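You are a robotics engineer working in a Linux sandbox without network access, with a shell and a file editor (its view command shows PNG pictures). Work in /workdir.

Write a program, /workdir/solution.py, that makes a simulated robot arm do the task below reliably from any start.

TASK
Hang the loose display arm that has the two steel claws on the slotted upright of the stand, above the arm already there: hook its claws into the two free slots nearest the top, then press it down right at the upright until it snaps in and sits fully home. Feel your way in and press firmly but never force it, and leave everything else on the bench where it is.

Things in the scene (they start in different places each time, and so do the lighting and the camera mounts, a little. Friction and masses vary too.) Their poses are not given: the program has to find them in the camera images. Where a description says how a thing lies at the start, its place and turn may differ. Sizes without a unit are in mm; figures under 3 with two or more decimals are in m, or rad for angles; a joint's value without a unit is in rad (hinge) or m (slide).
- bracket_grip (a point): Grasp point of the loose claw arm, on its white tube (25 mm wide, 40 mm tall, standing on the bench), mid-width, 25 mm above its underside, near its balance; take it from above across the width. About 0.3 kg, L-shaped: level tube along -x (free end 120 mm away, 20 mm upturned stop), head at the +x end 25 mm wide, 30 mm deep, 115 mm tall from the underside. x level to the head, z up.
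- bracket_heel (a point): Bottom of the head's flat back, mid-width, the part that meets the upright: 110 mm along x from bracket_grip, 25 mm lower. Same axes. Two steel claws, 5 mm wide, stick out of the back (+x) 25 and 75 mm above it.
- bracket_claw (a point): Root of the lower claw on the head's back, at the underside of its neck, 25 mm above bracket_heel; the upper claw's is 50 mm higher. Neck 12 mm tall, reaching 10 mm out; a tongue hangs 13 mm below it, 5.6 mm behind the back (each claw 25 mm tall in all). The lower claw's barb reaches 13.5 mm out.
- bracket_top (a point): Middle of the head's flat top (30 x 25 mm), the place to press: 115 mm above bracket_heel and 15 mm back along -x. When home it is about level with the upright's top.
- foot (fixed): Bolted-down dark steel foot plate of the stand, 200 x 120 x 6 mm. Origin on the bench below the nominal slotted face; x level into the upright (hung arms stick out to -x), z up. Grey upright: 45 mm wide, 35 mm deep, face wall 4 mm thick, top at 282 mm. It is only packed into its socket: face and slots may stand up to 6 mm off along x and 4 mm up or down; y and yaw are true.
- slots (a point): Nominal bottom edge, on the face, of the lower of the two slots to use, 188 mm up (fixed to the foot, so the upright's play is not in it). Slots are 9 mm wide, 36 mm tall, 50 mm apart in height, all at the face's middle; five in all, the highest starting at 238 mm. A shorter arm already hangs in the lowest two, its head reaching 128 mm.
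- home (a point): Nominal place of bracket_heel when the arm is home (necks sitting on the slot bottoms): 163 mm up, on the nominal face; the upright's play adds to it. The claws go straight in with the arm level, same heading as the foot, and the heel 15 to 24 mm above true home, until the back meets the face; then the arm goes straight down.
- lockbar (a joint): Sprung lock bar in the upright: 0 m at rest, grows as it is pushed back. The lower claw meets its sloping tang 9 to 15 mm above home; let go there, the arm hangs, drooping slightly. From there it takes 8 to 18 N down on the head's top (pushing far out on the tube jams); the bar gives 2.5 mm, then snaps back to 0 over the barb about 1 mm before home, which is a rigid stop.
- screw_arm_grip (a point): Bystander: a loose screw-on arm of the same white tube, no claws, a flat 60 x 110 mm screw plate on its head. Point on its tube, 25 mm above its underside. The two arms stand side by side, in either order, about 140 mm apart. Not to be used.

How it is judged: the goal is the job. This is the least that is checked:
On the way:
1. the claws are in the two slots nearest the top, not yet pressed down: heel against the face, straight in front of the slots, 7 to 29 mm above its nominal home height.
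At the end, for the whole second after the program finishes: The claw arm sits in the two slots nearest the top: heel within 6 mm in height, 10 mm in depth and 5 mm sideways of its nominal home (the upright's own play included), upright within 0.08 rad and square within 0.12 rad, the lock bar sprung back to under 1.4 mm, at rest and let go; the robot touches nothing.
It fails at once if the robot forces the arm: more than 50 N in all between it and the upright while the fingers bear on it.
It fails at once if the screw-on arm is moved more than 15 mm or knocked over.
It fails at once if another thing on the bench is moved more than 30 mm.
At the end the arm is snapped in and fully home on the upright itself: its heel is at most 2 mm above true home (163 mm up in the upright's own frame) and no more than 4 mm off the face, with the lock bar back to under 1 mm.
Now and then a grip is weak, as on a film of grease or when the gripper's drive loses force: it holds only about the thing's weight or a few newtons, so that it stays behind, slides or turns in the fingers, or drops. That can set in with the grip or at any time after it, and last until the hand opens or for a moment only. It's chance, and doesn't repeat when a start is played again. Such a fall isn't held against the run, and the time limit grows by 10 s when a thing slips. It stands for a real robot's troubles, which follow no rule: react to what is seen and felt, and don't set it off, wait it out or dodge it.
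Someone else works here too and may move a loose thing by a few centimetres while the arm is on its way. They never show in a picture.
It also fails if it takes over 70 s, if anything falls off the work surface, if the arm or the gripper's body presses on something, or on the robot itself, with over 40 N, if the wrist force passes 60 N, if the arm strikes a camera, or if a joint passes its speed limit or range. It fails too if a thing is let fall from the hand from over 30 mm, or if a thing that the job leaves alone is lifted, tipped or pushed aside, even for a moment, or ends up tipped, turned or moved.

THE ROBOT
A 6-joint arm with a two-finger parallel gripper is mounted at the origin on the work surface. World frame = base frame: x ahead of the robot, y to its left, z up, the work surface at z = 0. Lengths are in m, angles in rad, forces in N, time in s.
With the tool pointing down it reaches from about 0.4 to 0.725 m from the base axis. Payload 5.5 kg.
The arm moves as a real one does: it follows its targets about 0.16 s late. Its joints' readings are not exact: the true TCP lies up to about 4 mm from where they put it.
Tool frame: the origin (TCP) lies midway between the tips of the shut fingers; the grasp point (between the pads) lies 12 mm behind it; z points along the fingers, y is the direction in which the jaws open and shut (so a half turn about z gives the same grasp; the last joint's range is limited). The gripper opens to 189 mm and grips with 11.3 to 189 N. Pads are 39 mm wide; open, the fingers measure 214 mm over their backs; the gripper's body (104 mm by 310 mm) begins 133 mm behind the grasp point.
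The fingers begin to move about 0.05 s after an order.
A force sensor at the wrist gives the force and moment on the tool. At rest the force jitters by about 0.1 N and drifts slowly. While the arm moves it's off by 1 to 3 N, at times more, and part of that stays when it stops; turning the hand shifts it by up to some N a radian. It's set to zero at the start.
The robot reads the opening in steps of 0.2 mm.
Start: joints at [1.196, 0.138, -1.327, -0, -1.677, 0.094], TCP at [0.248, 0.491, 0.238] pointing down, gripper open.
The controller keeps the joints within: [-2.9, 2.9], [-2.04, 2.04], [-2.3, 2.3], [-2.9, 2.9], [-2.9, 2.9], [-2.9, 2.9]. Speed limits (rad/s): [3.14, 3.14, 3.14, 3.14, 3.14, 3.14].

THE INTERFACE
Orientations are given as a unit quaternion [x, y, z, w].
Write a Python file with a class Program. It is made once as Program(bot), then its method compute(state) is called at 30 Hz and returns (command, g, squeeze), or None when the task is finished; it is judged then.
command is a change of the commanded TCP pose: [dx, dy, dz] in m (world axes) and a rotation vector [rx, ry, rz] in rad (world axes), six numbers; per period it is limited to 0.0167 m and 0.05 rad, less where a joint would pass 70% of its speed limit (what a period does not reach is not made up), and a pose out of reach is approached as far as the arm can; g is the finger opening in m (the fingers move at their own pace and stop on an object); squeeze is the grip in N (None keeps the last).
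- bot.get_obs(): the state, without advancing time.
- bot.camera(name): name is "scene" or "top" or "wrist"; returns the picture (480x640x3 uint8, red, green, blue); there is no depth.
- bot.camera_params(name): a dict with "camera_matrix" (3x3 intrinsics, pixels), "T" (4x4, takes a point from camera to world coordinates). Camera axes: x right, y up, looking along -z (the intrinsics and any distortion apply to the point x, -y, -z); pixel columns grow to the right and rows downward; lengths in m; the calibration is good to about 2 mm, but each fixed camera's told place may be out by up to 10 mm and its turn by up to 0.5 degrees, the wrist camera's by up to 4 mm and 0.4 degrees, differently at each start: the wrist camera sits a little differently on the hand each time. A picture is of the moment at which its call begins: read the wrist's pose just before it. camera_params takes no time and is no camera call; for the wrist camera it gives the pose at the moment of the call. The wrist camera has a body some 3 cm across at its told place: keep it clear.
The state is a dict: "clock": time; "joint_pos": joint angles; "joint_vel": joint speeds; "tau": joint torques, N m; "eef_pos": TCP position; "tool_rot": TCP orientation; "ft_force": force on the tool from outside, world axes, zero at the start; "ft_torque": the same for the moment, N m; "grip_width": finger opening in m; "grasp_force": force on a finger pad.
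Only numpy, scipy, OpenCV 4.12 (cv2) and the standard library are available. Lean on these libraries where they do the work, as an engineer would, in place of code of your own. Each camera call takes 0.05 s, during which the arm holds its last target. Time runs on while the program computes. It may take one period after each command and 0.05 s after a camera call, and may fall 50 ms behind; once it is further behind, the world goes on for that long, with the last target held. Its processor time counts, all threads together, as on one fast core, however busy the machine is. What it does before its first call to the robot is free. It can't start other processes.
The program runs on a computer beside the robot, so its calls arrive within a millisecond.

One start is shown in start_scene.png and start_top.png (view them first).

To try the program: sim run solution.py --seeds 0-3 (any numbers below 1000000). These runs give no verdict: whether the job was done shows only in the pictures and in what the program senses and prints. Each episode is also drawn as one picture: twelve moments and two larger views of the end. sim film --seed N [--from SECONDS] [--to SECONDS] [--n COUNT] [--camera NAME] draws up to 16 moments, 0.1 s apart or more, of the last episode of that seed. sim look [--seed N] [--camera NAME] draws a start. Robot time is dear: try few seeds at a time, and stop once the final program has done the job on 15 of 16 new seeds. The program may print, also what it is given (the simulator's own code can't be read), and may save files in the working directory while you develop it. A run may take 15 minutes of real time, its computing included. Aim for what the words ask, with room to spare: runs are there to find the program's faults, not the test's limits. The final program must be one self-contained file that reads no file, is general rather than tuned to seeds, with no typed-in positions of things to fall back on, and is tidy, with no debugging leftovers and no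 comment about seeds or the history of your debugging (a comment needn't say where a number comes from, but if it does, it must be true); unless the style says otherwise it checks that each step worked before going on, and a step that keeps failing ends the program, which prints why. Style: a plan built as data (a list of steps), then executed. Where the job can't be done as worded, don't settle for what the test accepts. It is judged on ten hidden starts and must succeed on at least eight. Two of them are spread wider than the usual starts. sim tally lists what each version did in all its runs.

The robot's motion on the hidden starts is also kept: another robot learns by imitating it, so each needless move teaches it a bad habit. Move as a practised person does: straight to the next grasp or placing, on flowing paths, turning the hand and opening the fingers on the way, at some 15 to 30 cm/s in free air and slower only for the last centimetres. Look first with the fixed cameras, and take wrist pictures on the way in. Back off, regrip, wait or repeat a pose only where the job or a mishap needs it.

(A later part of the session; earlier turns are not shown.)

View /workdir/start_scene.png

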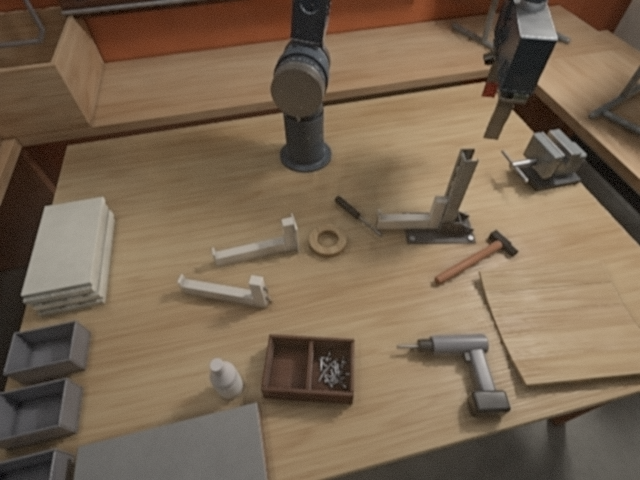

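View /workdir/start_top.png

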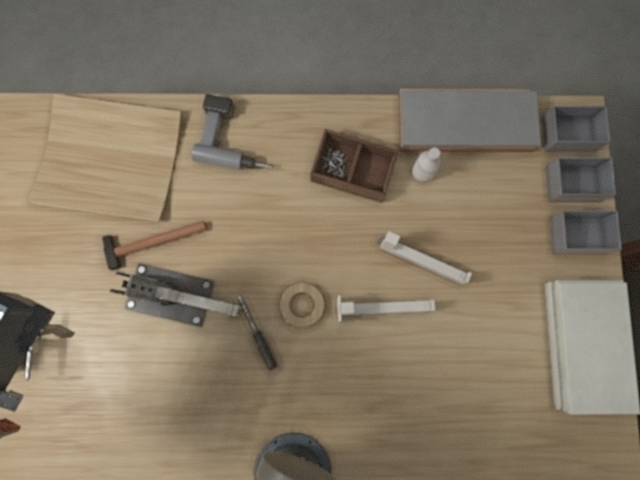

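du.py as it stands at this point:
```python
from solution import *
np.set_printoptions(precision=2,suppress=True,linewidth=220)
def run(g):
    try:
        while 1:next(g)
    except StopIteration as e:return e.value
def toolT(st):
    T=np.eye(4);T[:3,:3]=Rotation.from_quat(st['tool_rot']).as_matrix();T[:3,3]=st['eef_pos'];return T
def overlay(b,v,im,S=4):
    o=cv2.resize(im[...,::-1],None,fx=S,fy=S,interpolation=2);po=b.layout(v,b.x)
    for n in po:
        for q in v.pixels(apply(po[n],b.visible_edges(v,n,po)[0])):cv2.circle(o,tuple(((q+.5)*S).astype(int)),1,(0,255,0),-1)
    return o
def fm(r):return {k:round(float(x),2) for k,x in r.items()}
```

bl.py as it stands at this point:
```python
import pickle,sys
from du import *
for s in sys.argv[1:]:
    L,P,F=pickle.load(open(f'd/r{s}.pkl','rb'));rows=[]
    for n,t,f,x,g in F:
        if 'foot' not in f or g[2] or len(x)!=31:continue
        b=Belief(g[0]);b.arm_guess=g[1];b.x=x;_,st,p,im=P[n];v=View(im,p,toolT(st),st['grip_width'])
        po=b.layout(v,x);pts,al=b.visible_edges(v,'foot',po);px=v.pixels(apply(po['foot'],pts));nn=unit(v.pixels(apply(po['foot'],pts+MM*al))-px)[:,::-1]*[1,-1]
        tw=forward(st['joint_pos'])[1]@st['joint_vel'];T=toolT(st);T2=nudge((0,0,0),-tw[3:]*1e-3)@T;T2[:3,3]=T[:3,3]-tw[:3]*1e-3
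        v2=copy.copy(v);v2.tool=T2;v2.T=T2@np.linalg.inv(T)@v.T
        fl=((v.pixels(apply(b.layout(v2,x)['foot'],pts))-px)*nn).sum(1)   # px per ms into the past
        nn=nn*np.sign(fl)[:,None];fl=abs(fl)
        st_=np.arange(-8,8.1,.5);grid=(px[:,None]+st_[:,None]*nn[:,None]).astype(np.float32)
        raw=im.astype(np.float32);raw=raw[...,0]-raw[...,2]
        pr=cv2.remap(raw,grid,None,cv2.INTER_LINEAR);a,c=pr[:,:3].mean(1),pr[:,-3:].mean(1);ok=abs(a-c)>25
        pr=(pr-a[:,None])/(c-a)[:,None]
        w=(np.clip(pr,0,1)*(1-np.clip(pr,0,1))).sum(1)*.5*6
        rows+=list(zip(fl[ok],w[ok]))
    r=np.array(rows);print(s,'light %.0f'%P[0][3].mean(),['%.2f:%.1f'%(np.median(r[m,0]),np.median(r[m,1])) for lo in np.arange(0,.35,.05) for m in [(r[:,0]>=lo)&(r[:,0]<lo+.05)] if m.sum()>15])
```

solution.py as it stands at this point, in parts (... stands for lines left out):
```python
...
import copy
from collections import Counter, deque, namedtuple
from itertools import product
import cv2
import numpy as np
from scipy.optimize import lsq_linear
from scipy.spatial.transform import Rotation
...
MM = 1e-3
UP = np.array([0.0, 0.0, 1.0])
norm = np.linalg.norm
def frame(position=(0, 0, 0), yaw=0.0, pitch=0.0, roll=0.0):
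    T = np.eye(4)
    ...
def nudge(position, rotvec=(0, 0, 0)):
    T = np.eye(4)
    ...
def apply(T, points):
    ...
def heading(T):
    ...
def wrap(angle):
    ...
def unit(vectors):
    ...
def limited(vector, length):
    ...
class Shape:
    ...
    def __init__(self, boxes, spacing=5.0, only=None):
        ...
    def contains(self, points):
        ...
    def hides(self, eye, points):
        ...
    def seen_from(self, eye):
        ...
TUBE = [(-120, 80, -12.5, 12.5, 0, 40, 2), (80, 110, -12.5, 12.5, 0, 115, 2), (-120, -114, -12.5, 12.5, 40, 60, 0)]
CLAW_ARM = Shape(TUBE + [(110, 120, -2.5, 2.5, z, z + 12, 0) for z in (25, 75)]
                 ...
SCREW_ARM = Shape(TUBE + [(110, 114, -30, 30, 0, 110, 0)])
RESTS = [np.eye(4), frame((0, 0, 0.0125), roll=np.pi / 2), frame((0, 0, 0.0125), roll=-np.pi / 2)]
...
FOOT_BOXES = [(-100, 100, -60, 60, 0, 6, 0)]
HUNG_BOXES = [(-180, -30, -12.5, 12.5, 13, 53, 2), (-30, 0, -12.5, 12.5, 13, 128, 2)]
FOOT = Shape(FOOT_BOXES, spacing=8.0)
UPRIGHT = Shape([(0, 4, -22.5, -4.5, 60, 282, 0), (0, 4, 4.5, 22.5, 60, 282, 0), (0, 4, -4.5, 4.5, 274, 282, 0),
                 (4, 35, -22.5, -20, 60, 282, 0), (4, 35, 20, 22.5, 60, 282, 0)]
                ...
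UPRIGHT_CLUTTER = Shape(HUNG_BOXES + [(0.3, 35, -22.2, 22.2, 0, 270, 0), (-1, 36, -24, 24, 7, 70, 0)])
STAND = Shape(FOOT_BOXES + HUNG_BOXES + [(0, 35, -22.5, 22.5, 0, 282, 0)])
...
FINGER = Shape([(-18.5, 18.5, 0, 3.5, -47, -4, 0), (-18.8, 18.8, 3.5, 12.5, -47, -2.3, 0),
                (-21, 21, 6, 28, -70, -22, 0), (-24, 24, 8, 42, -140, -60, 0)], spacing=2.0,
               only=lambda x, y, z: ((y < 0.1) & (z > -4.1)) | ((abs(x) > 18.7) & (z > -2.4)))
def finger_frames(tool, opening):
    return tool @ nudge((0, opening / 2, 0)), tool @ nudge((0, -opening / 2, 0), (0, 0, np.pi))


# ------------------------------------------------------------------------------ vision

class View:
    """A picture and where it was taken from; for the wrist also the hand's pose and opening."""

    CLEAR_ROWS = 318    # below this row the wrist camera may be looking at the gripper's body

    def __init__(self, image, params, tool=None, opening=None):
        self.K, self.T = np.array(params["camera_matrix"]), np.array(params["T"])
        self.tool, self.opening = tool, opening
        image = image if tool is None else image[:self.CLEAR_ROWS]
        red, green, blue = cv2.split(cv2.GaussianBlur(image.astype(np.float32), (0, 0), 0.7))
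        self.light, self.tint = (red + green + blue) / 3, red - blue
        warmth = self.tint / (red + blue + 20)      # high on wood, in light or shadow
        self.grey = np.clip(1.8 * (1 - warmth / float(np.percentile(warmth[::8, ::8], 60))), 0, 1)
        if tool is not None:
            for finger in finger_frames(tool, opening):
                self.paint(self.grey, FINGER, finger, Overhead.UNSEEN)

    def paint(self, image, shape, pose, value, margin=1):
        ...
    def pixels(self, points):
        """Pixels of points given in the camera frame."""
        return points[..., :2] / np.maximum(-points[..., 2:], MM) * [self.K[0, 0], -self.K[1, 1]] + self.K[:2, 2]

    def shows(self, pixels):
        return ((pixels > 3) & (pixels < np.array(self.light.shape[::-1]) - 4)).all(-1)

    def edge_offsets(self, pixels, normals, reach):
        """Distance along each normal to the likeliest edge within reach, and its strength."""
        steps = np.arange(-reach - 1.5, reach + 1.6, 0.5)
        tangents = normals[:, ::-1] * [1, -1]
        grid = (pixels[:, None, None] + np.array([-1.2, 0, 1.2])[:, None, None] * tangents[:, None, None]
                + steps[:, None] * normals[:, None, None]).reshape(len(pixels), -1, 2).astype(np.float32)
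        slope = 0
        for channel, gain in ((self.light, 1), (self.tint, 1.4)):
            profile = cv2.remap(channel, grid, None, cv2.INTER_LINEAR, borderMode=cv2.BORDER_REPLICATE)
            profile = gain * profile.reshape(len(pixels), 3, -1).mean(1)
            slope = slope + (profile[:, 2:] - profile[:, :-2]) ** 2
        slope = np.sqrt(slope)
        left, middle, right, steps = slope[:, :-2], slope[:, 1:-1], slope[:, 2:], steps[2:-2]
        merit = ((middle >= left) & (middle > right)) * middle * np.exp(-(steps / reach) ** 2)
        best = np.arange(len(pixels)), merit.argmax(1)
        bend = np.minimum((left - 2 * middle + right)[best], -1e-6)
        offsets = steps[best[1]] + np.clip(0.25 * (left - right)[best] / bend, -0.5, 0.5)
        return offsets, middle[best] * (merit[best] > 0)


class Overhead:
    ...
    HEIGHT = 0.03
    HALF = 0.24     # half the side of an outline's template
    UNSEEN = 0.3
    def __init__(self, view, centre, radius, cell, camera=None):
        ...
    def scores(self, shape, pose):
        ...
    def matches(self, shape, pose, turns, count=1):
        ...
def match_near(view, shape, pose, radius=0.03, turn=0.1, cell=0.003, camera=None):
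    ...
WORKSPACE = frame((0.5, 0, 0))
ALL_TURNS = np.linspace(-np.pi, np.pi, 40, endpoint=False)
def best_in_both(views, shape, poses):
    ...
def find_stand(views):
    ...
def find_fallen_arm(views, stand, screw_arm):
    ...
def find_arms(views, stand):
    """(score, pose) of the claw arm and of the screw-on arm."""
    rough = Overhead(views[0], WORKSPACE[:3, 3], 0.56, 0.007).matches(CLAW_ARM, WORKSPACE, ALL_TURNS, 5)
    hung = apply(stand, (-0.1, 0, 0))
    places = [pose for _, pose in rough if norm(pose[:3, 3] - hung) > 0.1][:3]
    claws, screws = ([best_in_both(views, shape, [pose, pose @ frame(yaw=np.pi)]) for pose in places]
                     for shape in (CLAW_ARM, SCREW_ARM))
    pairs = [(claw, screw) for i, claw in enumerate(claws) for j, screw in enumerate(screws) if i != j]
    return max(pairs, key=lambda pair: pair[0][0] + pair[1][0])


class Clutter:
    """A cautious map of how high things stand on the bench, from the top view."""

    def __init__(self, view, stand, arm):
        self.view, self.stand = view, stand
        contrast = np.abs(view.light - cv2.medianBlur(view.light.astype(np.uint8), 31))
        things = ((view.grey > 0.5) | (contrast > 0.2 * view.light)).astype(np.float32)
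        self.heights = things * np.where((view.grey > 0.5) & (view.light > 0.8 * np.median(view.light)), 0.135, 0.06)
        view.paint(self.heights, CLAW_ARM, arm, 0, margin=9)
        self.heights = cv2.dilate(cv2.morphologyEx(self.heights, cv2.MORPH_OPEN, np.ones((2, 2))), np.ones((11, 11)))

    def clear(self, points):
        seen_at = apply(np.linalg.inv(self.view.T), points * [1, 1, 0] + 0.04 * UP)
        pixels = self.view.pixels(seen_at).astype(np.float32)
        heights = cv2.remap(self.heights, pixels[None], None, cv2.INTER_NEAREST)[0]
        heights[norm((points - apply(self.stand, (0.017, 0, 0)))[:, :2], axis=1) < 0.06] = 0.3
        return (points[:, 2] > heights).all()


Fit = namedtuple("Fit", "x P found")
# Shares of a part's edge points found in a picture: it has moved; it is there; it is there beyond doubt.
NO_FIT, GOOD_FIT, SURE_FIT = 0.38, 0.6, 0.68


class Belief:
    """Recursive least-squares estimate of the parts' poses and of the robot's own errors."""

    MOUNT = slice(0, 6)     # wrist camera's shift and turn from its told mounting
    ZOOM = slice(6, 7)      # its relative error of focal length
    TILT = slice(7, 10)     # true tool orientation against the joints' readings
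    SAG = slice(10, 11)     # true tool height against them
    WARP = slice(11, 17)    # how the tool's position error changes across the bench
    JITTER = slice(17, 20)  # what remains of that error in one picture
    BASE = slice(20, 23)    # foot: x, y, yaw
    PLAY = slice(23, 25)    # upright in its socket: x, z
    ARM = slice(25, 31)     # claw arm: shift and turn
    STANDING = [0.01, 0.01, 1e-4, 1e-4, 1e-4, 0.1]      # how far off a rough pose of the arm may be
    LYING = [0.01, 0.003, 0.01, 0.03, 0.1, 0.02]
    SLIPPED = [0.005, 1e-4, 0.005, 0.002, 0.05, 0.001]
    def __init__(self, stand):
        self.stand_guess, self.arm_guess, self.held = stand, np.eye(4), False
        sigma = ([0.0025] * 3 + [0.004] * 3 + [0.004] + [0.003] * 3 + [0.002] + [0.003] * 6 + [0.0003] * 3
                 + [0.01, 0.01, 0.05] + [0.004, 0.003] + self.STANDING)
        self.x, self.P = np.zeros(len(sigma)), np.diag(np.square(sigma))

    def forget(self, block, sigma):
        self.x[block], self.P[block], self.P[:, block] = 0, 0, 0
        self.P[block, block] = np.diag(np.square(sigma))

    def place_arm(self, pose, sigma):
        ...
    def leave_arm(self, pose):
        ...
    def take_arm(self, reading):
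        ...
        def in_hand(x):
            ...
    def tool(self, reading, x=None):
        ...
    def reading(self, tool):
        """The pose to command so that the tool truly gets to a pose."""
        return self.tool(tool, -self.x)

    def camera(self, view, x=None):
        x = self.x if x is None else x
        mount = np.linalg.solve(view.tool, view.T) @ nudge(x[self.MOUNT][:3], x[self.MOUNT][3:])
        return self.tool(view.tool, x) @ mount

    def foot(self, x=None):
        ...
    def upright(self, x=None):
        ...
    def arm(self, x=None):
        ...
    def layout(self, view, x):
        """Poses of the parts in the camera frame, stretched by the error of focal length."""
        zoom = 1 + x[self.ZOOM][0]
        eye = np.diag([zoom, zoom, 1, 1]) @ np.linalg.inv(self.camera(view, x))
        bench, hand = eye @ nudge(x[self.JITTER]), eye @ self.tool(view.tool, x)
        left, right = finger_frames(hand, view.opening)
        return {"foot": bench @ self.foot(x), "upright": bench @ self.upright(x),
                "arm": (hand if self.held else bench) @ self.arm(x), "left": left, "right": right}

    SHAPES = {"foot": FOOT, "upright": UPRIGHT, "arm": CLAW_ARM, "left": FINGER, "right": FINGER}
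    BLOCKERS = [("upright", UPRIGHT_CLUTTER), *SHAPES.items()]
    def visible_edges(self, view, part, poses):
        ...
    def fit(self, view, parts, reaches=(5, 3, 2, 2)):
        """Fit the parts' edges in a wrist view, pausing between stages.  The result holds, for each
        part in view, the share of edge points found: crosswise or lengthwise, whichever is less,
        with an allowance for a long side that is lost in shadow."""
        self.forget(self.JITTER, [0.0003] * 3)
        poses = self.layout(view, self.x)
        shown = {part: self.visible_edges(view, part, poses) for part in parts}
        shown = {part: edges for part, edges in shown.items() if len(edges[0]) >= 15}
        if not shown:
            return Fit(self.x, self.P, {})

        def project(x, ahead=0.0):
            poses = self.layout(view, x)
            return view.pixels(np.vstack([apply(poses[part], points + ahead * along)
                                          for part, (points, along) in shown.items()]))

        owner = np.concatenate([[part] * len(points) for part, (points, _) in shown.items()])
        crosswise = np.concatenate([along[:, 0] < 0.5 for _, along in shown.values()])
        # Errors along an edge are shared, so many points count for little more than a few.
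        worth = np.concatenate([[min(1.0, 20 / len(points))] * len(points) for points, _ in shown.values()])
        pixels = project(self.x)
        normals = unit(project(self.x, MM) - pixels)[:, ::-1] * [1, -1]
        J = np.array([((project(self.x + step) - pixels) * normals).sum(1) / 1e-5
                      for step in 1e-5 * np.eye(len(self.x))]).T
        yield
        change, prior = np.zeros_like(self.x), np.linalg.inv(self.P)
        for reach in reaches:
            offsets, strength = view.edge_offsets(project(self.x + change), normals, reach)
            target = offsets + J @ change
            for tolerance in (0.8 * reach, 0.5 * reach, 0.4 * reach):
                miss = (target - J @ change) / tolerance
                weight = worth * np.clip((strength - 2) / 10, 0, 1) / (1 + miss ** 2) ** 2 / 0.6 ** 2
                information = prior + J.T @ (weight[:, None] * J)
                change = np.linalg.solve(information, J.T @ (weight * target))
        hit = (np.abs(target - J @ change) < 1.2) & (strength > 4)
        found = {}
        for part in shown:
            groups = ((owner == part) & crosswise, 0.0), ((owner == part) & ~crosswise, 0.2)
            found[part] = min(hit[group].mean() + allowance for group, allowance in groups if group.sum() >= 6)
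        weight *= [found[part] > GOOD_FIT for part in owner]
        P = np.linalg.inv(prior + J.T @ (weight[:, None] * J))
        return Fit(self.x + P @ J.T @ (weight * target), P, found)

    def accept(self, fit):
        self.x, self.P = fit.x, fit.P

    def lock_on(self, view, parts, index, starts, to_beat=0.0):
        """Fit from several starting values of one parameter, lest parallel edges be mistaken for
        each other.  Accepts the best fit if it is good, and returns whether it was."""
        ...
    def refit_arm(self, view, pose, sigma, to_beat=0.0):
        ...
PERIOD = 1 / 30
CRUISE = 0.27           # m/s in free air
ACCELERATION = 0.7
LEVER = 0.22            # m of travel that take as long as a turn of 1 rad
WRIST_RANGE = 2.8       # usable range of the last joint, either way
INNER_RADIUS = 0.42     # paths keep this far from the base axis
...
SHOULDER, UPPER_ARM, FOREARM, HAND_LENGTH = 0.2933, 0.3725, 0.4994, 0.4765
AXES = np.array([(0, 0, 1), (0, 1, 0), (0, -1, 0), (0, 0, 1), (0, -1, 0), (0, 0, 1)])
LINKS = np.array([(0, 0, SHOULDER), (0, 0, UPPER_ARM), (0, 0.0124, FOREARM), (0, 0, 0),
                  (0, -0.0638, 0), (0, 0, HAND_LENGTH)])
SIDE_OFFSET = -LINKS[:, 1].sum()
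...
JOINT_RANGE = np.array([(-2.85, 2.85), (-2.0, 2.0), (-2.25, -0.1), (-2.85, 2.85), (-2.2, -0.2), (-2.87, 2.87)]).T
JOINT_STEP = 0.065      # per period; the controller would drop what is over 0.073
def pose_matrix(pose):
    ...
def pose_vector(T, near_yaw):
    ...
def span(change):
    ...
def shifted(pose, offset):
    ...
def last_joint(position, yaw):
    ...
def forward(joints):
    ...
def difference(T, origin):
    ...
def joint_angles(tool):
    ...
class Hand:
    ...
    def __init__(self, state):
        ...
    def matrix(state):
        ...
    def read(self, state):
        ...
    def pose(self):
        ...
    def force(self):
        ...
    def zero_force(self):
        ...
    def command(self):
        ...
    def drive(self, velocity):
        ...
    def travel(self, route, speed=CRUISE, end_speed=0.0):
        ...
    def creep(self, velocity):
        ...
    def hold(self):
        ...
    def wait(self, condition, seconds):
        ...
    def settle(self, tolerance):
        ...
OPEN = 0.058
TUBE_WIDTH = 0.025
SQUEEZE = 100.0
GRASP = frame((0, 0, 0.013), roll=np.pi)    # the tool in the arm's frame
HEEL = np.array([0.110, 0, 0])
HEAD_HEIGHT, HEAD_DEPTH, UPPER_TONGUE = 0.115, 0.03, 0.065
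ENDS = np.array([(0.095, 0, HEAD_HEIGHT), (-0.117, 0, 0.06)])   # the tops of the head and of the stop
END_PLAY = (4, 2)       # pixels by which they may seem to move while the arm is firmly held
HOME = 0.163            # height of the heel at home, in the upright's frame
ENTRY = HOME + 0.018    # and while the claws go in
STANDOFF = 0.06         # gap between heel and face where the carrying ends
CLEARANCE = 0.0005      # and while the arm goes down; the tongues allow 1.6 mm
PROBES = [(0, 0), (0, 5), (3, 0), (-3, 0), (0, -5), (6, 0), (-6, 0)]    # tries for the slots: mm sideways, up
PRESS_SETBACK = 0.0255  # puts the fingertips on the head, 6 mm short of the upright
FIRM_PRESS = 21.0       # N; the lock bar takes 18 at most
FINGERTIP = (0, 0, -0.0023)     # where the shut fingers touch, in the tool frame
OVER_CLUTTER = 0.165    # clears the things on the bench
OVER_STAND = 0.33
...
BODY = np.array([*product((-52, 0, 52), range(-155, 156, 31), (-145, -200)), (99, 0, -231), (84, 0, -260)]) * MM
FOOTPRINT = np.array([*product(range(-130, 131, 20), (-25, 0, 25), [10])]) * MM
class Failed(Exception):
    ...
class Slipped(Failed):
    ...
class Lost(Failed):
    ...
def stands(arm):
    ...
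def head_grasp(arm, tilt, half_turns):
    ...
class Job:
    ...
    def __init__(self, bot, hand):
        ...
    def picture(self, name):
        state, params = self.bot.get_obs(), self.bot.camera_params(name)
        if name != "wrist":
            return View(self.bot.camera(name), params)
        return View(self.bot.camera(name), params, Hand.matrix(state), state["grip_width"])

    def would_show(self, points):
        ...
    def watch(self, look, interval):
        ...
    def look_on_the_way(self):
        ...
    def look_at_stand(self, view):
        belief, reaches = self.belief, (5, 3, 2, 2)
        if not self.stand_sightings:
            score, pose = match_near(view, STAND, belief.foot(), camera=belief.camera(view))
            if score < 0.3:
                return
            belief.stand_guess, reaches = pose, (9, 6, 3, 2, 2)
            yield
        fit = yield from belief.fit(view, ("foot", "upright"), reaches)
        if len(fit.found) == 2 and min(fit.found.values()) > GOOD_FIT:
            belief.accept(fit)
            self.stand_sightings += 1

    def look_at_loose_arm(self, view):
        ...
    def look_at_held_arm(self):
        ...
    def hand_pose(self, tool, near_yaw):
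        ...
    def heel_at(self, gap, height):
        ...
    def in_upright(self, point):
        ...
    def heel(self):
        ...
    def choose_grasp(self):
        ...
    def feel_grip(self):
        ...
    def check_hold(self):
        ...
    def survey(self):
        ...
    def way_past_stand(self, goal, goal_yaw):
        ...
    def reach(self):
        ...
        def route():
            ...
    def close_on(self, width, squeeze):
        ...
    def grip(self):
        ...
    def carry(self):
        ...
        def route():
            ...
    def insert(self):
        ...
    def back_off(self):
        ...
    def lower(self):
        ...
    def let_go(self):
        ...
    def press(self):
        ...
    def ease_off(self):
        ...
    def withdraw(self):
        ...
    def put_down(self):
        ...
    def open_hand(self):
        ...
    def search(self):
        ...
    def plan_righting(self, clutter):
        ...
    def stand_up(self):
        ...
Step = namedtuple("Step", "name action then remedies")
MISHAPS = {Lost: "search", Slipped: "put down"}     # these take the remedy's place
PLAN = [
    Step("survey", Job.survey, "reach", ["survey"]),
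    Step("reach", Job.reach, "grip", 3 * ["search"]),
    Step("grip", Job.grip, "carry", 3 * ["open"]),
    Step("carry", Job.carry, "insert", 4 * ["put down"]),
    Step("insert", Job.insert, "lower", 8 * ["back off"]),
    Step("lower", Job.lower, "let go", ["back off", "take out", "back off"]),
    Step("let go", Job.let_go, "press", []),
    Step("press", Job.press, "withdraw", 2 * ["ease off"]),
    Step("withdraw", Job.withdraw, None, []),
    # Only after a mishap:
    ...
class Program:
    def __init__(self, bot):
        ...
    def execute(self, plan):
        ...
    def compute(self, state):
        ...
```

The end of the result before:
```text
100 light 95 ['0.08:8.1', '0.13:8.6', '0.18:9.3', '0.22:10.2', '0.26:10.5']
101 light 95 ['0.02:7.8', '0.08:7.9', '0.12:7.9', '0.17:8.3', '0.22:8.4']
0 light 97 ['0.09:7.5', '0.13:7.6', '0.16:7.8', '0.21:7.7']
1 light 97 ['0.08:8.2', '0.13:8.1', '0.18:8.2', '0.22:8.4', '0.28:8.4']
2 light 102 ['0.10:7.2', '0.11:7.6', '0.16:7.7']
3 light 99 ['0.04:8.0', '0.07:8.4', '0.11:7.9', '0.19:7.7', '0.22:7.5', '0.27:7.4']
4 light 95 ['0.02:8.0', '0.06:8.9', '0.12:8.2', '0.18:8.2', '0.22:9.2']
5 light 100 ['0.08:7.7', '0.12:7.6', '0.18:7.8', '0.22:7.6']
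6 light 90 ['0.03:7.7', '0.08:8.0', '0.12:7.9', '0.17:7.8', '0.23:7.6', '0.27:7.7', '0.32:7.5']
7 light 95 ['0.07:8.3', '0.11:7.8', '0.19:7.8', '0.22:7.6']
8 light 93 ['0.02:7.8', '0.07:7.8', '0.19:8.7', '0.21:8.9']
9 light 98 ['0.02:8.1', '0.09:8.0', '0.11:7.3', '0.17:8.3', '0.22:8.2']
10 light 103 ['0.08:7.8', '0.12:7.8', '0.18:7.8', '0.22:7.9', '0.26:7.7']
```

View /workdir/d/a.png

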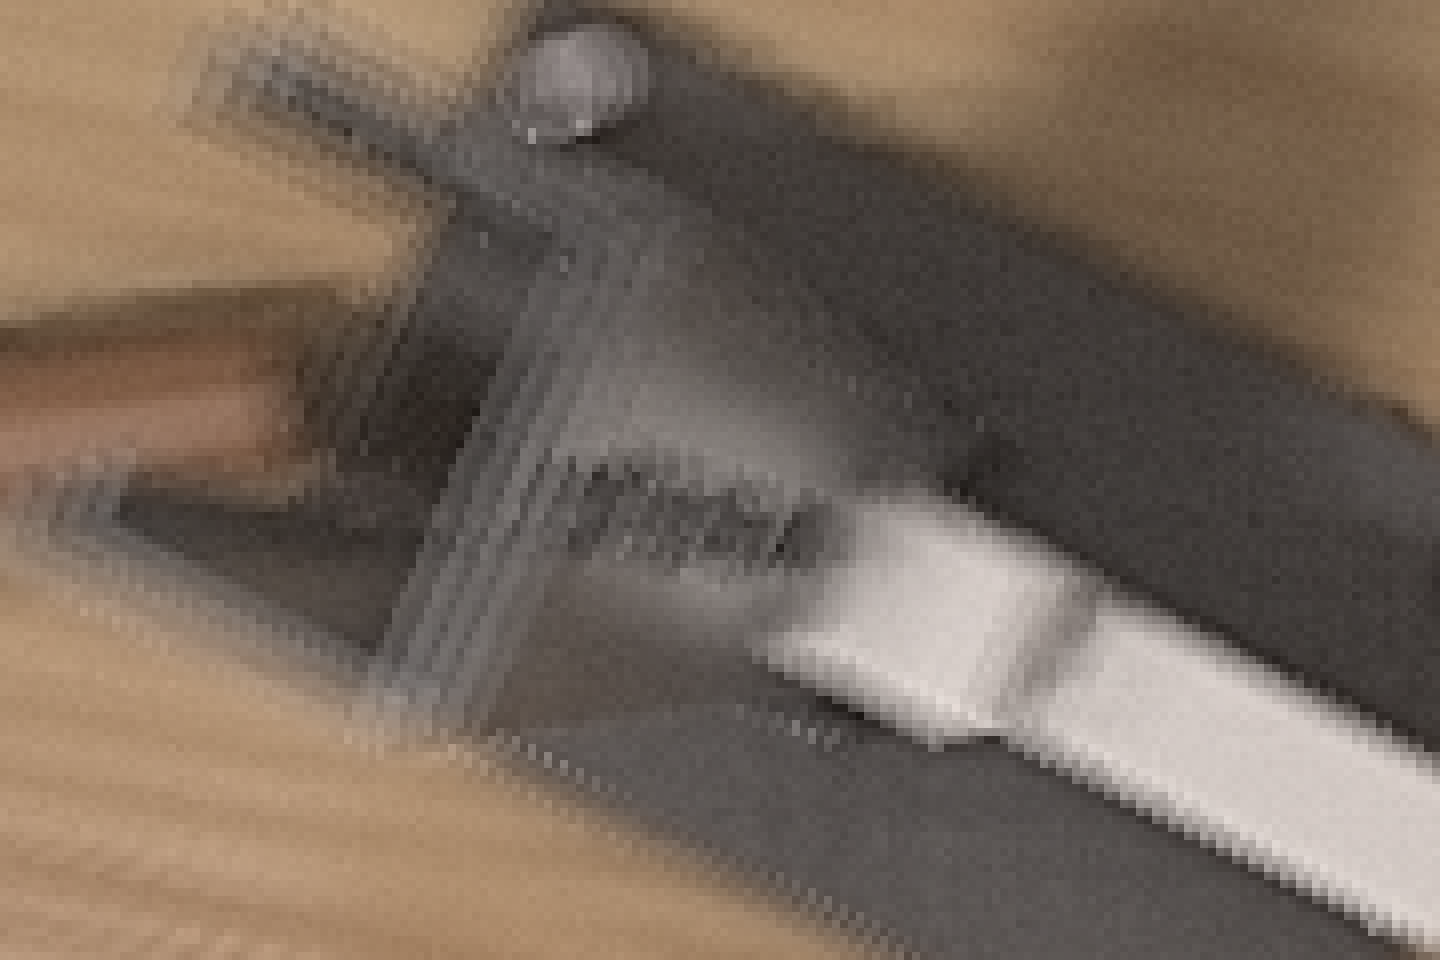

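```bash
cd /workdir && cat > bl.py <<'E'
import pickle,sys
from du import *
for s in sys.argv[1:]:
    L,P,F=pickle.load(open(f'd/r{s}.pkl','rb'));rows=[];per=[]
    for n,t,f,x,g in F:
        if 'foot' not in f or len(x)!=31:continue
        b=Belief(g[0]);b.arm_guess=g[1];b.held=g[2];b.x=x;_,st,p,im=P[n];v=View(im,p,toolT(st),st['grip_width'])
        po=b.layout(v,x);pts,al=b.visible_edges(v,'foot',po);px=v.pixels(apply(po['foot'],pts));nn=unit(v.pixels(apply(po['foot'],pts+MM*al))-px)[:,::-1]*[1,-1]
        tw=forward(st['joint_pos'])[1]@st['joint_vel'];T=toolT(st);T2=nudge((0,0,0),-tw[3:]*1e-3)@T;T2[:3,3]=T[:3,3]-tw[:3]*1e-3
        v2=copy.copy(v);v2.tool=T2;v2.T=T2@np.linalg.inv(T)@v.T
        fl=abs(((v.pixels(apply(b.layout(v2,x)['foot'],pts))-px)*nn).sum(1))
        st_=np.arange(-6,6.1,1);grid=(px[:,None]+st_[:,None]*nn[:,None]).astype(np.float32)
        pr=cv2.remap(v.light,grid,None,cv2.INTER_LINEAR);step=abs(pr[:,-1]-pr[:,0]);ok=step>35
        w=step/(abs(pr[:,2:]-pr[:,:-2]).max(1)/2)
        rows+=list(zip(fl[ok],w[ok]))
        m=ok&(fl>.1)
        if not g[2] and m.sum()>10:per.append('%.0f'%np.median(np.sqrt(np.maximum(w[m]**2-2.7**2,0))/fl[m]))
    r=np.array(rows);print(s,['%.2f:%.1f/%.1f'%(np.median(r[m,0]),*np.percentile(r[m,1],[25,50])) for lo in np.arange(0,.35,.05) for m in [(r[:,0]>=lo)&(r[:,0]<lo+.05)] if m.sum()>15],per)
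E
python3 bl.py 100 101 0 1 2 3 4 5 6 7 8 9 10
```

```text
100 ['0.00:2.4/2.8', '0.07:2.7/3.1', '0.12:4.2/4.7', '0.18:4.9/5.4', '0.23:5.1/6.1', '0.26:4.9/5.8'] ['29', '26', '27', '25', '27', '23']
101 ['0.02:2.5/2.8', '0.08:2.6/3.0', '0.12:2.7/3.0', '0.17:2.6/3.1', '0.22:2.7/3.2', '0.28:2.7/3.1', '0.32:2.6/2.8'] ['11', '11', '10', '9', '10']
0 ['0.00:2.4/2.8', '0.09:2.4/2.6', '0.13:2.6/2.9', '0.16:2.8/3.0', '0.21:2.7/2.9'] ['8', '6', '7', '6', '11']
1 ['0.01:2.8/3.3', '0.08:2.5/3.1', '0.13:2.6/3.4', '0.18:3.0/3.5', '0.22:2.8/3.1', '0.28:2.7/3.0', '0.32:2.8/3.2'] ['10', '6', '5', '19', '9']
2 ['0.01:1.9/2.2', '0.08:2.2/2.4', '0.11:2.2/2.7', '0.16:2.2/2.6', '0.22:2.9/3.3', '0.27:2.6/3.4'] ['4', '4', '0', '0', '0']
3 ['0.03:2.6/3.0', '0.07:2.9/3.2', '0.11:2.7/3.5', '0.19:2.6/3.1', '0.22:2.7/3.1', '0.27:2.5/2.7'] ['9', '7', '6', '4', '2']
4 ['0.02:2.7/3.0', '0.06:3.2/3.8', '0.11:2.5/3.1', '0.18:2.4/2.8', '0.22:3.2/3.8'] ['0', '3', '15', '11']
5 ['0.00:2.0/2.4', '0.07:2.2/2.4', '0.12:2.3/2.6', '0.18:2.7/3.0', '0.23:2.3/2.7', '0.26:2.7/3.2'] ['8', '3', '4', '5', '3', '4']
6 ['0.01:2.8/3.2', '0.07:3.0/3.5', '0.12:3.0/3.5', '0.17:2.9/3.5', '0.23:2.7/3.0', '0.27:2.9/3.2', '0.32:3.0/4.1'] ['6', '5', '5', '6', '9']
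7 ['0.00:2.8/3.2', '0.07:2.8/3.3', '0.11:2.4/3.2', '0.19:2.6/2.8', '0.22:2.5/2.8'] ['4', '5', '4', '0', '11']
8 ['0.01:2.5/3.0', '0.07:2.9/3.3', '0.18:2.9/3.4', '0.21:3.4/4.0', '0.29:3.8/4.2', '0.33:3.7/4.0'] ['11', '11', '13', '11', '12']
9 ['0.00:2.3/2.6', '0.09:2.6/2.9', '0.11:2.9/3.3', '0.17:3.3/3.6', '0.21:3.4/3.7'] ['14', '14', '13', '15', '13']
10 ['0.00:2.9/3.4', '0.08:2.4/2.6', '0.12:2.9/3.2', '0.18:2.5/2.7', '0.22:2.6/2.9', '0.26:2.4/2.7'] ['7', '3', '6', '4', '15']
```

```bash
cd /workdir && cp solution.py old.py && python3 - <<'E'
v=open('vis.py').read();a=open('act.py').read()
def rep(s,o,n):
    assert s.count(o)==1,o
    return s.replace(o,n)
def between(s,a_,b_,n):
    i=s.index(a_);j=s.index(b_,i) if b_ else len(s)
    return s[:i]+n+s[j:]
v=rep(v,'''for the wrist also the hand's pose and opening."""''','''for the wrist also the hand's pose, opening and twist."""''')
v=rep(v,"tool=None, opening=None):","tool=None, opening=None, twist=None):")
v=rep(v,"        self.tool, self.opening = tool, opening\n","        self.tool, self.opening, self.twist = tool, opening, twist\n")
v=rep(v,'''    def edge_offsets(self, pixels, normals, reach):
        """Distance along each normal to the likeliest edge within reach, and its strength."""
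''','''    def tool_before(self, seconds):
        T = nudge((0, 0, 0), -seconds * self.twist[3:]) @ self.tool
        T[:3, 3] = self.tool[:3, 3] - seconds * self.twist[:3]
        return T

    def edge_smears(self, pixels, normals):
        """How much wider than a sharp one each edge is, in pixels; not a number if it is faint."""
        grid = (pixels[:, None] + np.arange(-6, 7)[:, None] * normals[:, None]).astype(np.float32)
        profile = cv2.remap(self.light, grid, None, cv2.INTER_LINEAR, borderMode=cv2.BORDER_REPLICATE)
        step = np.abs(profile[:, -1] - profile[:, 0])
        width = 2 * step / (np.abs(profile[:, 2:] - profile[:, :-2]).max(1) + 1e-6)
        return np.where(step > 35, np.sqrt(np.maximum(width ** 2 - self.SHARP_WIDTH ** 2, 0)), np.nan)

    def edge_offsets(self, pixels, normals, smears, reach):
        """Distance along each normal to the middle of the likeliest edge within reach, and its strength."""
''')
v=rep(v,"\n    def __init__(self, image, params","    SHARP_WIDTH = 2.7   # pixels over which a sharp edge rises\n\n    def __init__(self, image, params")
v=between(v,"        tangents = normals[:, ::-1]","        slope = 0",'''        taps = np.linspace(-1, 1, 5)[:, None, None, None] * (1.2 * normals[:, ::-1] * [1, -1] + 0.4 * smears[:, None] * normals)[:, None]
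        grid = (pixels[:, None] + steps[:, None] * normals[:, None] + taps).reshape(-1, len(steps), 2).astype(np.float32)
''')
v=rep(v,"profile.reshape(len(pixels), 3, -1).mean(1)","profile.reshape(5, len(pixels), -1).mean(0)")
v=rep(v,"        return offsets, middle[best] * (merit[best] > 0)","        return offsets, middle[best] * (merit[best] > 0) * np.hypot(1, smears / 4)")
v=rep(v,"    STANDING = [0.01","    LAG = slice(31, 32)     # how old the middle of a wrist picture's exposure is\n    STANDING = [0.01")
v=rep(v,"+ [0.004, 0.003] + self.STANDING)","+ [0.004, 0.003] + self.STANDING + [0.006])")
v=rep(v,"np.diag(np.square(sigma))\n\n    def forget","np.diag(np.square(sigma))\n        self.x[self.LAG] = 0.005\n\n    def forget")
v=rep(v,"        return self.tool(tool, -self.x)\n","        return self.tool(tool, -self.x)\n")
v=rep(v,"        return self.tool(view.tool, x) @ mount\n","        return self.tool(view.tool_before(x[self.LAG]), x) @ mount\n")
v=rep(v,"eye @ self.tool(view.tool, x)","eye @ self.tool(view.tool_before(x[self.LAG]), x)")
v=rep(v,"        self.forget(self.JITTER, [0.0003] * 3)\n","        self.forget(self.JITTER, [np.hypot(0.0003, 0.2 * self.x[self.LAG][0] * norm(view.twist[:3]))] * 3)\n")
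v=rep(v,'''        change, prior = np.zeros_like(self.x), np.linalg.inv(self.P)
''','''        flow = np.abs(J[:, self.LAG.start])     # pixels a second across each edge
        smears = 2 * self.x[self.LAG] * flow
        noise = np.hypot(0.6, 0.15 * smears)
        change, prior = np.zeros_like(self.x), np.linalg.inv(self.P)
''')
v=rep(v,"view.edge_offsets(project(self.x + change), normals, reach)","view.edge_offsets(project(self.x + change), normals, smears, reach)")
v=rep(v,"/ (1 + miss ** 2) ** 2 / 0.6 ** 2","/ ((1 + miss ** 2) * noise) ** 2")
v=rep(v,"(np.abs(target - J @ change) < 1.2)","(np.abs(target - J @ change) < 2 * noise)")
v=rep(v,'''    def accept(self, fit):''','''    def measure_lag(self, view):
        """Learn the length of the exposure from how the motion has smeared the foot's edges."""
        poses = self.layout(view, self.x)
        points, along = self.visible_edges(view, "foot", poses)
        pixels = view.pixels(apply(poses["foot"], points))
        normals = unit(view.pixels(apply(poses["foot"], points + MM * along)) - pixels)[:, ::-1] * [1, -1]
        older = self.x.copy()
        older[self.LAG] += 0.001
        flow = np.abs(((view.pixels(apply(self.layout(view, older)["foot"], points)) - pixels) * normals).sum(1)) / 0.001
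        exposures = view.edge_smears(pixels, normals)[flow > 100] / flow[flow > 100]
        if np.isfinite(exposures).sum() > 10:
            column = self.P[:, self.LAG.start]
            gain = column / (column[self.LAG] + 0.003 ** 2)
            self.x = self.x + gain * (np.nanmedian(exposures) / 2 - self.x[self.LAG])
            self.P = self.P - np.outer(gain, column)

    def accept(self, fit):''')
a=rep(a,'''        return View(self.bot.camera(name), params, Hand.matrix(state), state["grip_width"])''','''        twist = forward(state["joint_pos"])[1] @ state["joint_vel"]
        return View(self.bot.camera(name), params, Hand.matrix(state), state["grip_width"], twist)''')
a=rep(a,'''        if len(fit.found) == 2 and min(fit.found.values()) > GOOD_FIT:
            belief.accept(fit)
''','''        if len(fit.found) == 2 and min(fit.found.values()) > GOOD_FIT:
            belief.accept(fit)
            belief.measure_lag(view)
''')
open('vis.py','w').write(v);open('act.py','w').write(a)
E
cat vis.py act.py > solution.py
cat > rp.py <<'E'
import pickle,sys,importlib
from du import *
import old,solution
class Bot:
    def get_obs(s):return s.p[1]
    def camera_params(s,n):return (s.p if n=='wrist' else [p for p in s.P if p[0]==n][0])[2]
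    def camera(s,n):return (s.p if n=='wrist' else [p for p in s.P if p[0]==n][0])[3]
def replay(M,s,verbose=False):
    L,P,F=pickle.load(open(f'd/r{s}.pkl','rb'));bot=Bot();bot.P=P;bot.p=[p for p in P if p[0]=='wrist'][0]
    h=M.Hand(P[0][1]);j=M.Job(bot,h);run(j.survey());b=j.belief
    clk=np.array([l['st']['clock'] for l in L]);ref=[l for l in L if l['step']=='lower'][-1];R=toolT(ref['st'])
    def q():return apply(np.linalg.solve(b.upright(),b.tool(R)),(0,0,0))*1e3
    res={};sh=[];of=M.Belief.fit
    def fit(b_,*a,**k):
        r=yield from of(b_,*a,**k);sh.append(fm(r.found));return r
    M.Belief.fit=fit
    for n,p in enumerate(P[3:-2],3):
        if p[0]!='wrist':continue
        bot.p=p;l=L[min(np.searchsorted(clk,p[1]['clock']),len(L)-1)];sh.clear()
        if l['step']=='reach' and not b.held:run(j.look_on_the_way());res['pick']=q()
        elif l['step'] in('carry','insert','lower','back off'):
            if not b.held:b.take_arm(toolT([k for k in L if k['step']=='carry'][0]['st']));res['pick']=q()
            run(j.look_at_held_arm());res['end']=q()
        elif b.held:break
        if verbose:print(n,l['step'],sh,q(),b.x[31:]*1e3,b.arm()[:3,3]*1e3)
    M.Belief.fit=of
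    return res,b.x[31:]*1e3,j.stand_sightings
if __name__=='__main__':
  for s in sys.argv[1:]:
    for M in(old,solution):
        r,lag,n=replay(M,s,len(sys.argv)==2 and M is solution);print(s,M.__name__[:3],r,r['pick']-r.get('end',0),lag,n)
E
python3 rp.py 100 | cut -c1-200; python3 rp.py 4 5 6 8 0 3 7 10
```

```text
100 old {'pick': array([-110.09,    3.01,  190.04]), 'end': array([-110.42,    2.71,  189.89])} [0.33 0.3  0.15] [] 3
3 reach [{'foot': 0.86, 'upright': 0.62}] [-111.61    1.04  190.19] [12.88] [ 564. -415.    0.]
4 reach [{'foot': 0.98, 'upright': 0.62}] [-111.83    0.85  190.1 ] [12.97] [ 564. -415.    0.]
5 reach [{'foot': 0.94, 'upright': 0.88}] [-112.34    0.51  189.8 ] [13.13] [ 564. -415.    0.]
6 reach [{'foot': 1.0, 'upright': 0.9}] [-112.5     0.55  189.67] [13.05] [ 564. -415.    0.]
7 reach [{'foot': 1.0, 'upright': 0.84}] [-112.62    0.6   189.54] [13.06] [ 564. -415.    0.]
8 reach [] [-112.62    0.6   189.54] [13.06] [ 564. -415.    0.]
9 reach [{'arm': 0.83}, {'arm': 0.84}, {'arm': 0.84}, {'arm': 0.82}, {'arm': 0.71}] [-112.63    0.6   189.54] [13.06] [ 556.45 -406.75   -0.  ]
10 reach [{'arm': 0.71}] [-112.69    0.59  189.51] [13.07] [ 557.07 -406.13    0.  ]
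11 reach [{'arm': 0.67}, {'arm': 0.91}] [-112.75    0.57  189.5 ] [13.06] [ 562.35 -401.66    0.  ]
12 reach [{'arm': 0.8}] [-112.79    0.57  189.54] [13.07] [ 562.44 -401.55   -0.  ]
13 reach [{'arm': 1.0}] [-112.85    0.67  189.47] [13.07] [ 562.76 -401.55    0.  ]
14 reach [{'arm': 1.0}] [-112.85    0.73  189.67] [13.06] [ 562.81 -401.69   -0.  ]
15 reach [{'arm': 1.0}] [-112.83    0.76  189.65] [13.01] [ 562.84 -401.73   -0.  ]
16 reach [{'arm': 1.0}] [-112.82    0.79  189.59] [12.98] [ 562.87 -401.73   -0.  ]
17 carry [{'arm': 1.0}] [-112.82    0.81  189.61] [12.98] [-0.48  0.02 14.21]
18 carry [{'arm': 1.0}] [-112.82    0.82  189.62] [12.97] [-0.49  0.02 14.27]
19 carry [{'arm': 0.96}] [-112.82    0.83  189.65] [12.96] [-0.47  0.02 14.39]
20 carry [{'arm': 0.96}] [-112.82    0.83  189.68] [12.94] [-0.46  0.02 14.54]
21 carry [{'arm': 1.0}] [-112.82    0.83  189.69] [12.94] [-0.47  0.02 14.6 ]
22 carry [{'arm': 1.0}] [-112.83    0.84  189.72] [12.93] [-0.45  0.02 14.73]
23 carry [{'arm': 1.0}] [-112.83    0.84  189.73] [12.92] [-0.42  0.02 14.81]
24 carry [{'arm': 1.0}] [-112.83    0.83  189.71] [12.93] [-0.26  0.03 14.75]
25 carry [{'arm': 0.93}] [-112.83    0.83  189.69] [12.94] [-0.19  0.03 14.63]
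26 insert [{'arm': 0.96}] [-112.83    0.82  189.67] [12.96] [-0.19  0.03 14.54]
27 insert [{'arm': 1.0}] [-112.83    0.82  189.66] [12.96] [-0.29  0.03 14.52]
28 insert [{'arm': 1.0}] [-112.83    0.82  189.65] [12.97] [-0.34  0.04 14.49]
29 back off [{'arm': 1.0, 'foot': 1.0}] [-112.74    0.75  189.62] [12.94] [-0.39  0.04 14.42]
30 back off [{'arm': 1.0, 'foot': 1.0}] [-112.71    0.81  189.63] [12.92] [-0.42  0.04 14.37]
31 back off [{'arm': 1.0}] [-112.7     0.81  189.62] [12.92] [-0.4   0.04 14.36]
32 insert [{'arm': 0.96}] [-112.7     0.81  189.62] [12.92] [-0.38  0.04 14.36]
33 insert [{'arm': 1.0}] [-112.69    0.81  189.61] [12.92] [-0.42  0.05 14.34]
34 insert [{'arm': 1.0}] [-112.69    0.8   189.61] [12.92] [-0.44  0.05 14.31]
35 back off [{'arm': 1.0, 'foot': 0.94}] [-112.62    0.89  189.62] [12.86] [-0.5   0.05 14.24]
36 back off [{'arm': 1.0, 'foot': 0.94}] [-112.59    0.9   189.6 ] [12.89] [-0.52  0.05 14.19]
37 back off [{'arm': 1.0}] [-112.59    0.9   189.6 ] [12.89] [-0.5   0.05 14.18]
38 insert [{'arm': 1.0}] [-112.59    0.89  189.59] [12.89] [-0.5   0.05 14.17]
39 insert [{'arm': 1.0}] [-112.58    0.89  189.59] [12.9] [-0.52  0.05 14.17]
40 insert [{'arm': 1.0}] [-112.58    0.89  189.58] [12.9] [-0.54  0.05 14.13]
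41 lower [{'arm': 0.96, 'foot': 0.63}] [-112.57    0.78  189.54] [12.9] [-0.56  0.06 14.12]
100 sol {'pick': array([-112.82,    0.79,  189.59]), 'end': array([-112.57,    0.78,  189.54])} [-0.25  0.01  0.04] [12.9] 5
4 old {'pick': array([-108.64,    0.06,  194.62]), 'end': array([-109.31,   -0.05,  194.56])} [0.67 0.12 0.06] [] 3
4 sol {'pick': array([-109.66,   -0.54,  194.43]), 'end': array([-109.07,   -0.16,  194.52])} [-0.58 -0.38 -0.09] [3.19] 3
5 old {'pick': array([-104.96,   -0.45,  185.5 ]), 'end': array([-104.99,   -0.33,  185.74])} [ 0.03 -0.12 -0.24] [] 5
5 sol {'pick': array([-105.62,   -0.78,  185.7 ]), 'end': array([-105.32,   -0.23,  185.84])} [-0.31 -0.55 -0.14] [1.32] 5
6 old {'pick': array([-110.29,   -0.13,  185.96]), 'end': array([-110.4 ,    0.15,  186.35])} [ 0.12 -0.28 -0.39] [] 5
6 sol {'pick': array([-110.61,   -0.39,  185.98]), 'end': array([-110.41,    0.15,  186.38])} [-0.2  -0.54 -0.39] [-0.1] 5
8 old {'pick': array([-107.63,   -1.11,  185.61]), 'end': array([-108.68,   -0.58,  186.04])} [ 1.05 -0.53 -0.43] [] 5
8 sol {'pick': array([-108.98,   -1.08,  185.59]), 'end': array([-108.53,   -0.62,  186.09])} [-0.45 -0.46 -0.5 ] [5.52] 5
0 old {'pick': array([-110.78,    0.03,  186.82]), 'end': array([-110.94,   -0.07,  186.85])} [ 0.16  0.11 -0.02] [] 4
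0 sol {'pick': array([-111.34,   -0.28,  187.01]), 'end': array([-111.49,   -0.56,  186.95])} [0.14 0.28 0.06] [3.2] 5
3 old {'pick': array([-110.83,   -0.38,  187.14]), 'end': array([-110.68,   -0.33,  187.11])} [-0.15 -0.05  0.03] [] 5
3 sol {'pick': array([-111.36,   -0.51,  187.17]), 'end': array([-110.92,   -0.51,  187.19])} [-0.44  0.   -0.02] [1.4] 5
7 old {'pick': array([-110.75,    0.  ,  187.45]), 'end': array([-111.02,   -0.37,  187.32])} [0.26 0.38 0.13] [] 5
7 sol {'pick': array([-111.21,   -0.11,  187.53]), 'end': array([-111.39,   -0.47,  187.39])} [0.18 0.35 0.14] [2.1] 5
10 old {'pick': array([-110.04,   -0.12,  187.5 ]), 'end': array([-110.13,   -0.14,  187.53])} [ 0.09  0.02 -0.03] [] 5
10 sol {'pick': array([-110.51,   -0.35,  187.41]), 'end': array([-110.6 ,   -0.35,  187.45])} [ 0.09 -0.01 -0.05] [2.28] 5
```

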